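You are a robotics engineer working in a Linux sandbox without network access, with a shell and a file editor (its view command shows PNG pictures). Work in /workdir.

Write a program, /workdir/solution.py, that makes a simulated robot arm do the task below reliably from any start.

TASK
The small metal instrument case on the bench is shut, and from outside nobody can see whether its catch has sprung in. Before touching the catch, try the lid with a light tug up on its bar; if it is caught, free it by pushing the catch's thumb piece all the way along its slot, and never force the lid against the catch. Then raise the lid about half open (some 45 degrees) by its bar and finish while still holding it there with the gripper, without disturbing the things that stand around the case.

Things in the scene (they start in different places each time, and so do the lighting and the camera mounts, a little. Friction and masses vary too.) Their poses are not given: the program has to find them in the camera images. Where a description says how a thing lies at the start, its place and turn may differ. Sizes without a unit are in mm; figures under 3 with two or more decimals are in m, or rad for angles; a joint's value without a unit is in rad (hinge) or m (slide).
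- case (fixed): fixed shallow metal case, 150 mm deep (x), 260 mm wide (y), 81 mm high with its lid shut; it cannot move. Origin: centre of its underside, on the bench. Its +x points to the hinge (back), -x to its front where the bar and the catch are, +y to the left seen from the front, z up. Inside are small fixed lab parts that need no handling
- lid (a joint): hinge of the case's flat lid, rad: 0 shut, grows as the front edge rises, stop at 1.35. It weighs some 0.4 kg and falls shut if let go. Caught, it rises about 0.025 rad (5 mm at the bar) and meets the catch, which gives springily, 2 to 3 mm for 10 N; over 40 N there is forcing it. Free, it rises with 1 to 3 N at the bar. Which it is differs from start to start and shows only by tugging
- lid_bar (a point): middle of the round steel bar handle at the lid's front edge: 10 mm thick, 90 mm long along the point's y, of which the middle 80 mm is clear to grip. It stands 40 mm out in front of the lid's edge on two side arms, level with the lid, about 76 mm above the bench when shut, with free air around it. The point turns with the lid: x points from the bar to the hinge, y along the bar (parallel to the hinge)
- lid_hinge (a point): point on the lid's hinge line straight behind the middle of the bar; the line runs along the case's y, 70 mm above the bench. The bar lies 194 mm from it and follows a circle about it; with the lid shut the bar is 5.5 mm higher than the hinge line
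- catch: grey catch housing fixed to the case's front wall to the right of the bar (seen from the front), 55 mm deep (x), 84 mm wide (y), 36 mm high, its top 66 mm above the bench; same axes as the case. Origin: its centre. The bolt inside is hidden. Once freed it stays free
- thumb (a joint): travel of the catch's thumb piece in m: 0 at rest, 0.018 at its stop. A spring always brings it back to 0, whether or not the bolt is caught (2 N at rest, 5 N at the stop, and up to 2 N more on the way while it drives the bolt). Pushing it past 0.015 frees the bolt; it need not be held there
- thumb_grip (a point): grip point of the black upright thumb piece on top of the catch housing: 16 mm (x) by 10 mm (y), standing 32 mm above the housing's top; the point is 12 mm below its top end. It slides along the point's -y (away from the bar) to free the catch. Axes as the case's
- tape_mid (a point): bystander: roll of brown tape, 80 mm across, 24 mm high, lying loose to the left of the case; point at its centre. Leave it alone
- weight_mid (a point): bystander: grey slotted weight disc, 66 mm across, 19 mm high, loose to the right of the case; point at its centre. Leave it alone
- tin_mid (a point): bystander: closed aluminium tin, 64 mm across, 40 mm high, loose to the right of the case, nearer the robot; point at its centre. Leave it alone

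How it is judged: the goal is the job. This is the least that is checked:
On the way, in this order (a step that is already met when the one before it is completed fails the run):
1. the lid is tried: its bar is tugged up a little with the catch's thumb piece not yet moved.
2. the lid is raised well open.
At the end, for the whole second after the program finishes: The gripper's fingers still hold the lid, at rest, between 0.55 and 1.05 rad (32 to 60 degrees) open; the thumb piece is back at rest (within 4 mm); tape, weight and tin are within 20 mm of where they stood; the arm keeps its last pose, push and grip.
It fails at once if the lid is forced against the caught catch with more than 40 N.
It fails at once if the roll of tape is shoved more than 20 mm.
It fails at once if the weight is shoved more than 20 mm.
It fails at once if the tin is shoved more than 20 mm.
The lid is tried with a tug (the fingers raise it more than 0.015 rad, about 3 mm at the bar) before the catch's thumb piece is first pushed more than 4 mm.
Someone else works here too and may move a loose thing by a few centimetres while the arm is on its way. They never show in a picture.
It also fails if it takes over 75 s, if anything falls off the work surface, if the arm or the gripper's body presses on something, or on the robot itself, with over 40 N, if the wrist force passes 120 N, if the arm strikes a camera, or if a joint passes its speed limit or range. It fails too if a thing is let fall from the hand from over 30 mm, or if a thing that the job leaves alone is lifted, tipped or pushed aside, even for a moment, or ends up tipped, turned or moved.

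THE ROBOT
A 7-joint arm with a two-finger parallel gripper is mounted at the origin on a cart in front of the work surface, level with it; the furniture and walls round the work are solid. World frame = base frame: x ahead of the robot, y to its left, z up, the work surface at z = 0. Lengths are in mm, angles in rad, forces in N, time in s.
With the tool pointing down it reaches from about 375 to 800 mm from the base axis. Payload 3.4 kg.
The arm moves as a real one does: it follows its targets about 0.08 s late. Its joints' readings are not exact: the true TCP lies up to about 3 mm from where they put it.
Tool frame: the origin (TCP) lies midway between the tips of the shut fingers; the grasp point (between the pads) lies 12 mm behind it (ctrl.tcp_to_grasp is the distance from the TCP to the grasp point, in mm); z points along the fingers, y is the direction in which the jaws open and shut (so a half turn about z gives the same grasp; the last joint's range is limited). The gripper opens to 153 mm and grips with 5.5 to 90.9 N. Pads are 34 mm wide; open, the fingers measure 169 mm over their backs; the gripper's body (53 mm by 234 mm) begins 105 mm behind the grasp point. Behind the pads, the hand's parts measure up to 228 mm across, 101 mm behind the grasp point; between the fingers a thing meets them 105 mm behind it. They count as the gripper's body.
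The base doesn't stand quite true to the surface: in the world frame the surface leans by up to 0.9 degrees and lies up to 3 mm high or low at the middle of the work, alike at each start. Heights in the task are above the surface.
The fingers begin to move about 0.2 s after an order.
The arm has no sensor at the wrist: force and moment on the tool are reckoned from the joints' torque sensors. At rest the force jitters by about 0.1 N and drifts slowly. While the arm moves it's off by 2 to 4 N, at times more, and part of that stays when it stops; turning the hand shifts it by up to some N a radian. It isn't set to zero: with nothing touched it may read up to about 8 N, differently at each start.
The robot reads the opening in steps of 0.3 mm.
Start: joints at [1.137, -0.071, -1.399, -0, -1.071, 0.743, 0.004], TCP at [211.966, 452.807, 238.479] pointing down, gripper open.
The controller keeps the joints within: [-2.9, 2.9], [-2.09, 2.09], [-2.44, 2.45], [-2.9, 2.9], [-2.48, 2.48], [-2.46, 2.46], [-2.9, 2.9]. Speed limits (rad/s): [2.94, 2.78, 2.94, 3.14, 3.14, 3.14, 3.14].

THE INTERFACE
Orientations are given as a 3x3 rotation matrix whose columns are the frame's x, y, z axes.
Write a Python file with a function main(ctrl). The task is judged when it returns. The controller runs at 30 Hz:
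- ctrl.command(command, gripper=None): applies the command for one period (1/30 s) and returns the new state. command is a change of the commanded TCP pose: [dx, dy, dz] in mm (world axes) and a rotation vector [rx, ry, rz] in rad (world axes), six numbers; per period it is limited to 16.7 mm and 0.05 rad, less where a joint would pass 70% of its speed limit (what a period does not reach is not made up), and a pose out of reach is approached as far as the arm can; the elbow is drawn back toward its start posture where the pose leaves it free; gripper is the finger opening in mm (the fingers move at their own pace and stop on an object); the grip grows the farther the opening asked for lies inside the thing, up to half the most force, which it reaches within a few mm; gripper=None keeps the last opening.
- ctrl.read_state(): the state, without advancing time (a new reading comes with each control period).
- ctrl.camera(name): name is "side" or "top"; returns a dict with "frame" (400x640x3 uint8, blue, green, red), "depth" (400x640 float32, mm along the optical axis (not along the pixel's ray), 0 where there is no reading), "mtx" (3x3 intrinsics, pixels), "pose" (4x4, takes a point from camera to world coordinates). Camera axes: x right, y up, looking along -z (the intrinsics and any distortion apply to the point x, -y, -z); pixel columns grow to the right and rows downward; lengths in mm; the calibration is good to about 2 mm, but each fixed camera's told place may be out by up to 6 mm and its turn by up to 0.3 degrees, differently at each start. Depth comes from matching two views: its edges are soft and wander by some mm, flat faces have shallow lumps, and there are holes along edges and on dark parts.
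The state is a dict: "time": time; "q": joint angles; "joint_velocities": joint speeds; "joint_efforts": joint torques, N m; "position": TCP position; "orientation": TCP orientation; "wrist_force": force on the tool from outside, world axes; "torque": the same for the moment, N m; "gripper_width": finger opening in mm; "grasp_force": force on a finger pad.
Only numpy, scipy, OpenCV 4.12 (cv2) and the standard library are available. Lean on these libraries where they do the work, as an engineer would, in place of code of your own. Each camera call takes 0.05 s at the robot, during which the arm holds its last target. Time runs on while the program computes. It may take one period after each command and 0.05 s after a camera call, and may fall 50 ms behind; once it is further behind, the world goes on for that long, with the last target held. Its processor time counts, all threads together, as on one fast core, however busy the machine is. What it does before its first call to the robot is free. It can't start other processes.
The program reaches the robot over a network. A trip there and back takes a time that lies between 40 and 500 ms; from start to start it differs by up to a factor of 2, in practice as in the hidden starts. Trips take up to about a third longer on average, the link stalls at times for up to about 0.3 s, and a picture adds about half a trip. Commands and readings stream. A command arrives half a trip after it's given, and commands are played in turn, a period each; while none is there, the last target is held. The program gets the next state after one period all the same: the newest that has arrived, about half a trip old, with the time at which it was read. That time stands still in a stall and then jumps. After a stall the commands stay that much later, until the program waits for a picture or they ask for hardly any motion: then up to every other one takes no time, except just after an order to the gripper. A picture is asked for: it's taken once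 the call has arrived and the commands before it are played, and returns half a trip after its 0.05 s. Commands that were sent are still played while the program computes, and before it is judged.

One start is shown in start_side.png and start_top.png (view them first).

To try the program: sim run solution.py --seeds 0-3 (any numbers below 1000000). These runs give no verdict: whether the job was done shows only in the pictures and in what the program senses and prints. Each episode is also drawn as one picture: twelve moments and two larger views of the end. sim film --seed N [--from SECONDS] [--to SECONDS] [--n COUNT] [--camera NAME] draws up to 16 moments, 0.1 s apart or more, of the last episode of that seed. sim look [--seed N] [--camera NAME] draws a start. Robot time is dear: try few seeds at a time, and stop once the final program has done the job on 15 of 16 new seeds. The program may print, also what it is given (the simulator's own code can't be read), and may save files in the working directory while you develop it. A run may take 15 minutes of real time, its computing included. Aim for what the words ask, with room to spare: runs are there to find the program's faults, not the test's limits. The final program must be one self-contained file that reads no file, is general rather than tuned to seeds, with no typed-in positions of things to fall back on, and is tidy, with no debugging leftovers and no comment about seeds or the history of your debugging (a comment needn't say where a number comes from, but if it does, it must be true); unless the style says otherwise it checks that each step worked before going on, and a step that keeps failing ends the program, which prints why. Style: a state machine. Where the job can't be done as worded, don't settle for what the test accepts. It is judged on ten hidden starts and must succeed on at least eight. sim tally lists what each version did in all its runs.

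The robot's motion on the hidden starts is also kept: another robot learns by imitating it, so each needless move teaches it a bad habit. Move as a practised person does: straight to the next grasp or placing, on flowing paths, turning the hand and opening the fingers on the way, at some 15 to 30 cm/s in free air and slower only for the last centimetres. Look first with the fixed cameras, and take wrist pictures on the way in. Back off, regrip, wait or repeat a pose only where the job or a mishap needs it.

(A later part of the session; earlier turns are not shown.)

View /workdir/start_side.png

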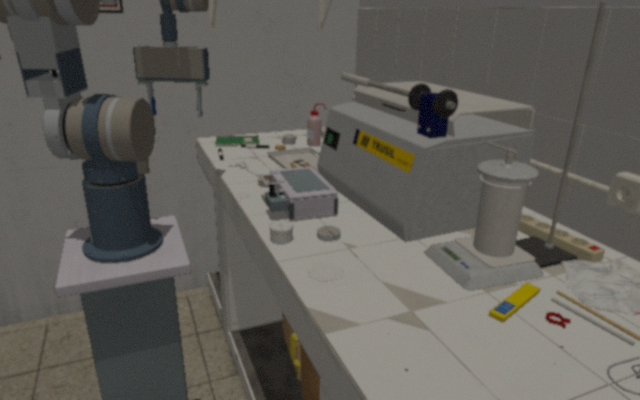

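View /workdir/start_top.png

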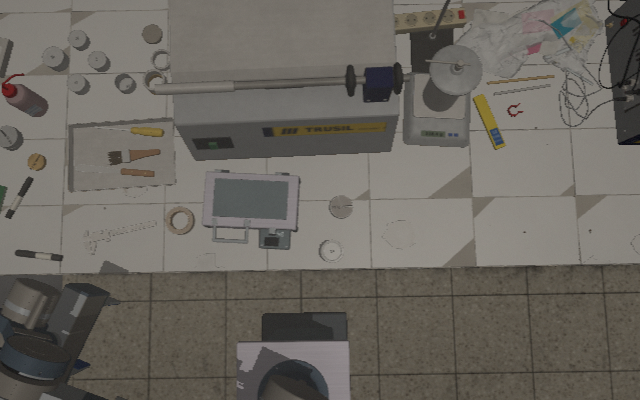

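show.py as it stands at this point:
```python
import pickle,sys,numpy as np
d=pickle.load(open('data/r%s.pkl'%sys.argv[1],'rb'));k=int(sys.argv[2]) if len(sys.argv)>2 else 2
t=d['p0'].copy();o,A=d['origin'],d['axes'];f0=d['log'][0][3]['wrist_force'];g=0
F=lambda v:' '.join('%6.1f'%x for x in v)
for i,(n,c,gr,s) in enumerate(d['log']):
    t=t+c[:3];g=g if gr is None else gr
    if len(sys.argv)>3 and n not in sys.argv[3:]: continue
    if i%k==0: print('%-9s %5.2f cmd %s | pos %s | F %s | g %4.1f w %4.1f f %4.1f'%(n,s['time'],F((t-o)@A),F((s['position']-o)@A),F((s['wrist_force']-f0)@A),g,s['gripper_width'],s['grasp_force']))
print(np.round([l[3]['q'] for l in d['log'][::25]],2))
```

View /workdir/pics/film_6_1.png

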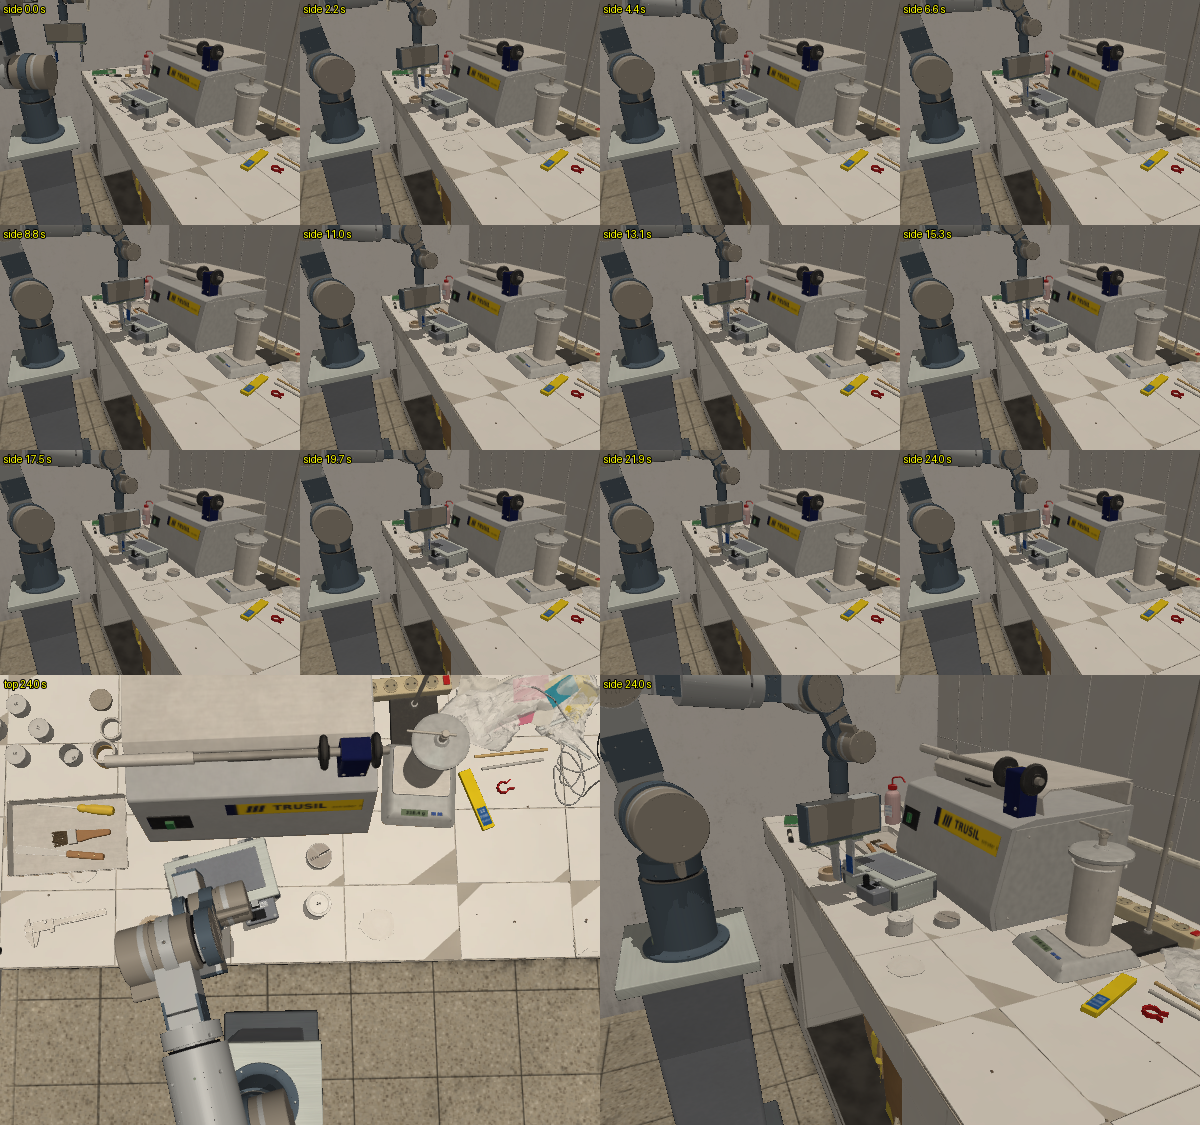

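```bash
cd /workdir; sim film --seed 1 --from 7.3 --to 8.1 --n 4 --camera side; sim film --seed 1 --from 7.3 --to 8.1 --n 4 --camera foo; python3 show.py 345056 1 push | awk '$2>13.8 && $2<14.7 || $2>20.2'
```

```text
picture: /workdir/pics/part_0_1.png
push      13.83 cmd -112.0  -35.9   84.0 | pos -111.4  -32.0   84.5 | F    3.3    3.0   -0.2 | g  0.0 w  0.3 f  0.0
push      13.87 cmd -112.0  -36.8   84.0 | pos -111.4  -32.9   84.4 | F    3.5    3.5   -0.4 | g  0.0 w  0.3 f  0.0
push      13.90 cmd -112.0  -37.6   84.0 | pos -111.5  -33.8   84.3 | F    3.0    3.6   -0.4 | g  0.0 w  0.3 f  0.0
push      13.93 cmd -112.0  -38.4   84.0 | pos -111.6  -34.7   84.3 | F    2.9    3.5   -0.7 | g  0.0 w  0.3 f  0.0
push      13.97 cmd -112.0  -39.3   84.0 | pos -111.7  -35.5   84.2 | F    2.7    3.6   -0.7 | g  0.0 w  0.3 f  0.0
push      14.00 cmd -112.0  -40.1   84.0 | pos -111.8  -36.4   84.2 | F    3.1    3.3   -0.3 | g  0.0 w  0.3 f  0.0
push      14.03 cmd -112.0  -40.9   84.0 | pos -111.8  -37.3   84.2 | F    3.0    3.6   -0.5 | g  0.0 w  0.3 f  0.0
push      14.07 cmd -112.0  -41.8   84.0 | pos -111.8  -38.1   84.2 | F    2.7    3.3   -0.1 | g  0.0 w  0.3 f  0.0
push      14.10 cmd -112.0  -42.6   84.0 | pos -111.8  -38.9   84.2 | F    2.6    3.7   -0.2 | g  0.0 w  0.3 f  0.0
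push      14.13 cmd -112.0  -43.4   84.0 | pos -111.8  -39.8   84.2 | F    2.8    3.5   -0.3 | g  0.0 w  0.3 f  0.0
push      14.17 cmd -112.0  -44.3   84.0 | pos -111.8  -40.6   84.2 | F    3.5    5.5   -0.0 | g  0.0 w  0.3 f  1.1
push      14.20 cmd -112.0  -45.1   84.0 | pos -111.8  -41.3   84.2 | F    3.7    5.8   -0.2 | g  0.0 w  0.3 f  1.1
push      14.23 cmd -112.0  -45.9   84.0 | pos -111.8  -42.1   84.2 | F    3.7    5.9   -0.1 | g  0.0 w  0.3 f  1.2
push      14.27 cmd -112.0  -46.8   84.0 | pos -111.8  -42.9   84.2 | F    3.6    5.9   -0.1 | g  0.0 w  0.3 f  1.2
push      14.30 cmd -112.0  -47.6   84.0 | pos -111.8  -43.7   84.2 | F    3.2    6.0   -0.1 | g  0.0 w  0.3 f  1.3
push      14.33 cmd -112.0  -48.4   84.0 | pos -111.8  -44.5   84.2 | F    3.1    5.8    0.0 | g  0.0 w  0.3 f  1.4
push      14.37 cmd -112.0  -49.3   84.0 | pos -111.8  -45.3   84.2 | F    2.9    6.4   -0.2 | g  0.0 w  0.3 f  1.4
push      14.40 cmd -112.0  -50.1   84.0 | pos -111.9  -46.1   84.2 | F    2.9    8.5    0.4 | g  0.0 w  0.3 f  2.6
push      14.43 cmd -112.0  -50.9   84.0 | pos -111.9  -46.6   84.2 | F    3.3   11.2    1.0 | g  0.0 w  0.3 f  4.0
push      14.47 cmd -112.0  -51.6   84.0 | pos -111.9  -46.9   84.2 | F    3.1   13.0    1.6 | g  0.0 w  0.3 f  4.7
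push      14.50 cmd -112.0  -51.9   84.0 | pos -111.9  -47.1   84.2 | F    3.1   15.0    1.8 | g  0.0 w  0.3 f  5.6
push      14.53 cmd -112.0  -52.1   84.0 | pos -111.9  -47.4   84.2 | F    3.3   16.9    2.4 | g  0.0 w  0.3 f  6.7
push      20.23 cmd -112.0  -33.1   84.0 | pos -111.3  -29.1   84.8 | F    1.2    1.8   -1.1 | g  0.0 w  0.3 f  0.0
push      20.27 cmd -112.0  -34.0   84.0 | pos -111.3  -29.8   84.8 | F    1.3    1.7   -1.1 | g  0.0 w  0.3 f  0.0
push      20.30 cmd -112.0  -34.8   84.0 | pos -111.3  -30.6   84.7 | F    1.2    1.8   -1.5 | g  0.0 w  0.3 f  0.0
push      20.33 cmd -112.0  -35.6   84.0 | pos -111.4  -31.4   84.6 | F    1.4    2.0   -1.5 | g  0.0 w  0.3 f  0.0
push      20.37 cmd -112.0  -36.4   84.0 | pos -111.4  -32.3   84.4 | F    1.5    1.9   -1.4 | g  0.0 w  0.3 f  0.0
push      20.40 cmd -112.0  -37.3   84.0 | pos -111.5  -33.2   84.4 | F    1.5    1.9   -1.4 | g  0.0 w  0.3 f  0.0
push      20.43 cmd -112.0  -38.1   84.0 | pos -111.6  -34.1   84.3 | F    1.7    2.0   -1.7 | g  0.0 w  0.3 f  0.0
push      20.47 cmd -112.0  -38.9   84.0 | pos -111.7  -34.9   84.2 | F    1.8    1.6   -1.4 | g  0.0 w  0.3 f  0.0
push      20.50 cmd -112.0  -39.8   84.0 | pos -111.7  -35.8   84.2 | F    1.8    1.7   -1.3 | g  0.0 w  0.3 f  0.0
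push      20.53 cmd -112.0  -40.6   84.0 | pos -111.7  -36.7   84.2 | F    1.9    1.5   -0.9 | g  0.0 w  0.3 f  0.0
push      20.57 cmd -112.0  -41.4   84.0 | pos -111.8  -37.5   84.2 | F    2.1    1.3   -0.9 | g  0.0 w  0.3 f  0.0
push      20.60 cmd -112.0  -42.3   84.0 | pos -111.8  -38.3   84.2 | F    1.8    1.5   -0.7 | g  0.0 w  0.3 f  0.0
push      20.63 cmd -112.0  -43.1   84.0 | pos -111.8  -39.2   84.2 | F    2.0    0.9   -0.6 | g  0.0 w  0.3 f  0.0
push      20.67 cmd -112.0  -43.9   84.0 | pos -111.8  -40.0   84.2 | F    2.2    1.3   -0.6 | g  0.0 w  0.3 f  0.9
push      20.70 cmd -112.0  -44.8   84.0 | pos -111.8  -40.8   84.2 | F    2.2    2.8   -0.0 | g  0.0 w  0.3 f  1.1
push      20.73 cmd -112.0  -45.6   84.0 | pos -111.8  -41.6   84.2 | F    2.0    3.1    0.1 | g  0.0 w  0.3 f  1.1
push      20.77 cmd -112.0  -46.4   84.0 | pos -111.8  -42.4   84.2 | F    1.9    3.1    0.1 | g  0.0 w  0.3 f  1.2
push      20.80 cmd -112.0  -47.3   84.0 | pos -111.8  -43.2   84.2 | F    2.1    3.1    0.1 | g  0.0 w  0.3 f  1.3
push      20.83 cmd -112.0  -48.1   84.0 | pos -111.8  -44.0   84.2 | F    1.9    3.2   -0.1 | g  0.0 w  0.3 f  1.3
push      20.87 cmd -112.0  -48.9   84.0 | pos -111.8  -44.9   84.2 | F    2.1    3.4   -0.5 | g  0.0 w  0.3 f  1.4
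push      20.90 cmd -112.0  -49.8   84.0 | pos -111.8  -45.7   84.2 | F    2.2    3.4   -0.7 | g  0.0 w  0.3 f  1.4
push      20.93 cmd -112.0  -50.6   84.0 | pos -111.9  -46.4   84.2 | F    2.6    7.3    0.6 | g  0.0 w  0.3 f  3.4
push      20.97 cmd -112.0  -51.4   84.0 | pos -111.9  -46.7   84.2 | F    2.8    9.6    1.7 | g  0.0 w  0.3 f  4.3
push      21.00 cmd -112.0  -51.7   84.0 | pos -111.9  -47.0   84.2 | F    2.7   11.2    1.9 | g  0.0 w  0.3 f  5.1
push      21.03 cmd -112.0  -52.0   84.0 | pos -111.9  -47.2   84.2 | F    2.6   13.4    2.0 | g  0.0 w  0.3 f  6.1
push      21.07 cmd -112.0  -52.2   84.0 | pos -111.9  -47.6   84.3 | F    2.8   15.3    2.9 | g  0.0 w  0.3 f  7.2
push      21.10 cmd -112.0  -52.6   84.0 | pos -111.9  -47.8   84.3 | F    2.9   16.6    3.3 | g  0.0 w  0.3 f  8.1
refused: cameras: side, top
```

View /workdir/pics/part_0_1.png

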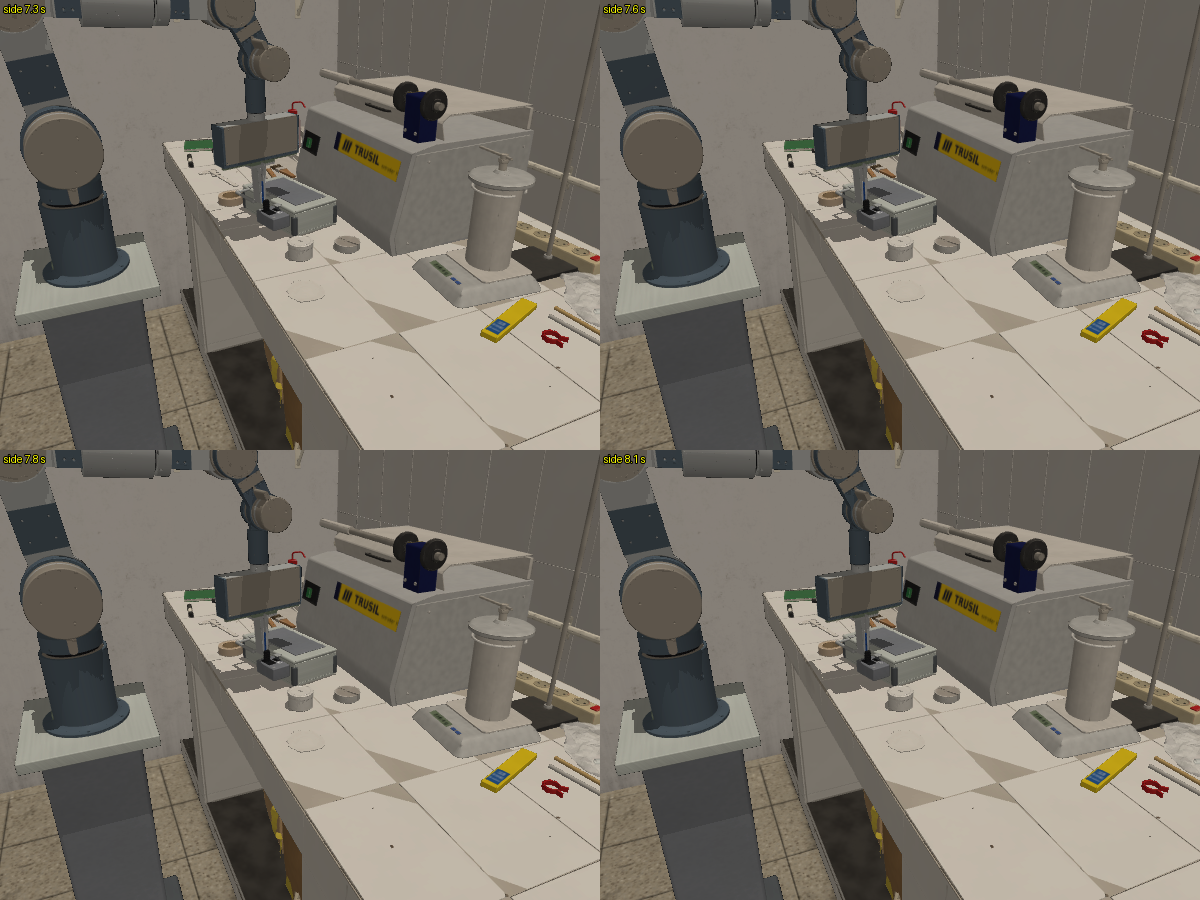

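```bash
cd /workdir; python3 -c "
import cv2,numpy as np
a=cv2.imread('pics/part_0_1.png')
cv2.imwrite('t.png',np.hstack([cv2.resize(a[y+160:y+245,x+235:x+315],None,fx=10,fy=10,interpolation=2) for x,y in((0,0),(600,450))]))"; python3 -c "
import pickle,numpy as np
np.set_printoptions(precision=3,suppress=True)
d=pickle.load(open('/workdir/data/r345056.pkl','rb'));A=d['axes']
for n,c,g,s in d['log']:
  if 7.4<s['time']<8.4: print(round(s['time'],2),(s['position']-d['origin'])@A,s['wrist_force']@A,s['torque']@A,s['orientation'][:,2]@A)
"
```

View /workdir/t.png

```text
7.43 [-111.561  -33.425   84.337] [ 1.282 -0.56  -0.4  ] [ 0.028 -0.044  0.103] [ 0.001  0.    -1.   ]
7.47 [-111.647  -34.323   84.275] [ 0.852 -0.615 -0.512] [ 0.046 -0.047  0.067] [ 0.001  0.    -1.   ]
7.5 [-111.709  -35.213   84.228] [ 0.83  -0.137 -0.387] [ 0.028 -0.025  0.073] [ 0.001  0.    -1.   ]
7.53 [-111.746  -36.093   84.204] [ 0.713 -0.302 -0.817] [ 0.022 -0.031  0.061] [ 0.001  0.    -1.   ]
7.57 [-111.767  -36.964   84.194] [ 0.584 -0.201 -0.376] [ 0.024 -0.031  0.07 ] [ 0.001  0.    -1.   ]
7.6 [-111.792  -37.815   84.19 ] [ 1.019 -0.223 -0.52 ] [ 0.03  -0.036  0.078] [ 0.  0. -1.]
7.63 [-111.796  -38.666   84.198] [ 1.331 -0.328 -0.611] [ 0.025 -0.05   0.111] [ 0.  0. -1.]
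7.67 [-111.81   -39.505   84.194] [ 1.26  -0.689 -0.508] [ 0.029 -0.042  0.109] [ 0.  0. -1.]
7.7 [-111.824  -40.296   84.204] [ 1.851  1.764 -0.357] [ 0.558 -0.138  0.119] [ 0.     0.001 -1.   ]
7.73 [-111.826  -41.109   84.203] [ 1.895  1.912 -0.298] [ 0.551 -0.124  0.116] [ 0.     0.001 -1.   ]
7.77 [-111.838  -41.906   84.202] [ 1.988  1.822 -0.04 ] [ 0.542 -0.153  0.13 ] [ 0.     0.001 -1.   ]
7.8 [-111.846  -42.715   84.191] [1.925 1.827 0.324] [ 0.564 -0.162  0.133] [ 0.     0.001 -1.   ]
7.83 [-111.847  -43.525   84.188] [ 1.877  1.909 -0.118] [ 0.607 -0.151  0.119] [ 0.     0.001 -1.   ]
7.87 [-111.847  -44.338   84.19 ] [2.131 2.284 0.105] [ 0.759 -0.176  0.136] [ 0.     0.001 -1.   ]
7.9 [-111.852  -45.159   84.186] [ 2.173  2.374 -0.231] [ 0.767 -0.197  0.127] [ 0.     0.001 -1.   ]
7.93 [-111.858  -45.967   84.185] [2.308 3.442 0.14 ] [ 1.071 -0.228  0.122] [ 0.     0.001 -1.   ]
7.97 [-111.875  -46.562   84.187] [3.013 6.226 1.287] [ 1.843 -0.314  0.149] [ 0.     0.001 -1.   ]
8.0 [-111.88   -46.878   84.199] [2.939 8.388 2.218] [ 2.244 -0.305  0.152] [-0.     0.002 -1.   ]
8.03 [-111.878  -47.131   84.218] [2.876 9.834 2.45 ] [ 2.627 -0.299  0.154] [-0.     0.003 -1.   ]
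8.07 [-111.888  -47.421   84.241] [ 2.959 12.32   2.813] [ 3.122 -0.325  0.127] [-0.     0.004 -1.   ]
8.1 [-111.894  -47.723   84.254] [ 3.014 14.183  3.585] [ 3.617 -0.357  0.126] [-0.     0.005 -1.   ]
8.13 [-111.897  -47.984   84.268] [ 3.209 16.     4.073] [ 3.998 -0.371  0.13 ] [-0.     0.006 -1.   ]
8.17 [-111.892  -48.18    84.28 ] [ 3.297 16.887  4.237] [ 4.216 -0.369  0.146] [-0.     0.006 -1.   ]
8.2 [-111.882  -48.328   84.3  ] [ 3.418 17.478  4.17 ] [ 4.333 -0.366  0.126] [-0.     0.007 -1.   ]
8.23 [-111.89   -48.398   84.294] [ 3.321 17.215  4.036] [ 4.287 -0.343  0.134] [-0.001  0.007 -1.   ]
8.27 [-111.88   -48.352   84.296] [ 2.607 15.458  3.479] [ 3.927 -0.247  0.126] [-0.001  0.007 -1.   ]
8.3 [-111.844  -48.066   84.284] [ 1.63  11.436  3.29 ] [3.01  0.005 0.122] [-0.001  0.007 -1.   ]
8.33 [-111.823  -47.64    84.277] [1.826 6.7   1.544] [1.946 0.021 0.157] [-0.001  0.006 -1.   ]
8.37 [-111.807  -47.028   84.255] [ 1.304  1.015 -0.466] [ 0.671 -0.032  0.14 ] [-0.001  0.004 -1.   ]
```

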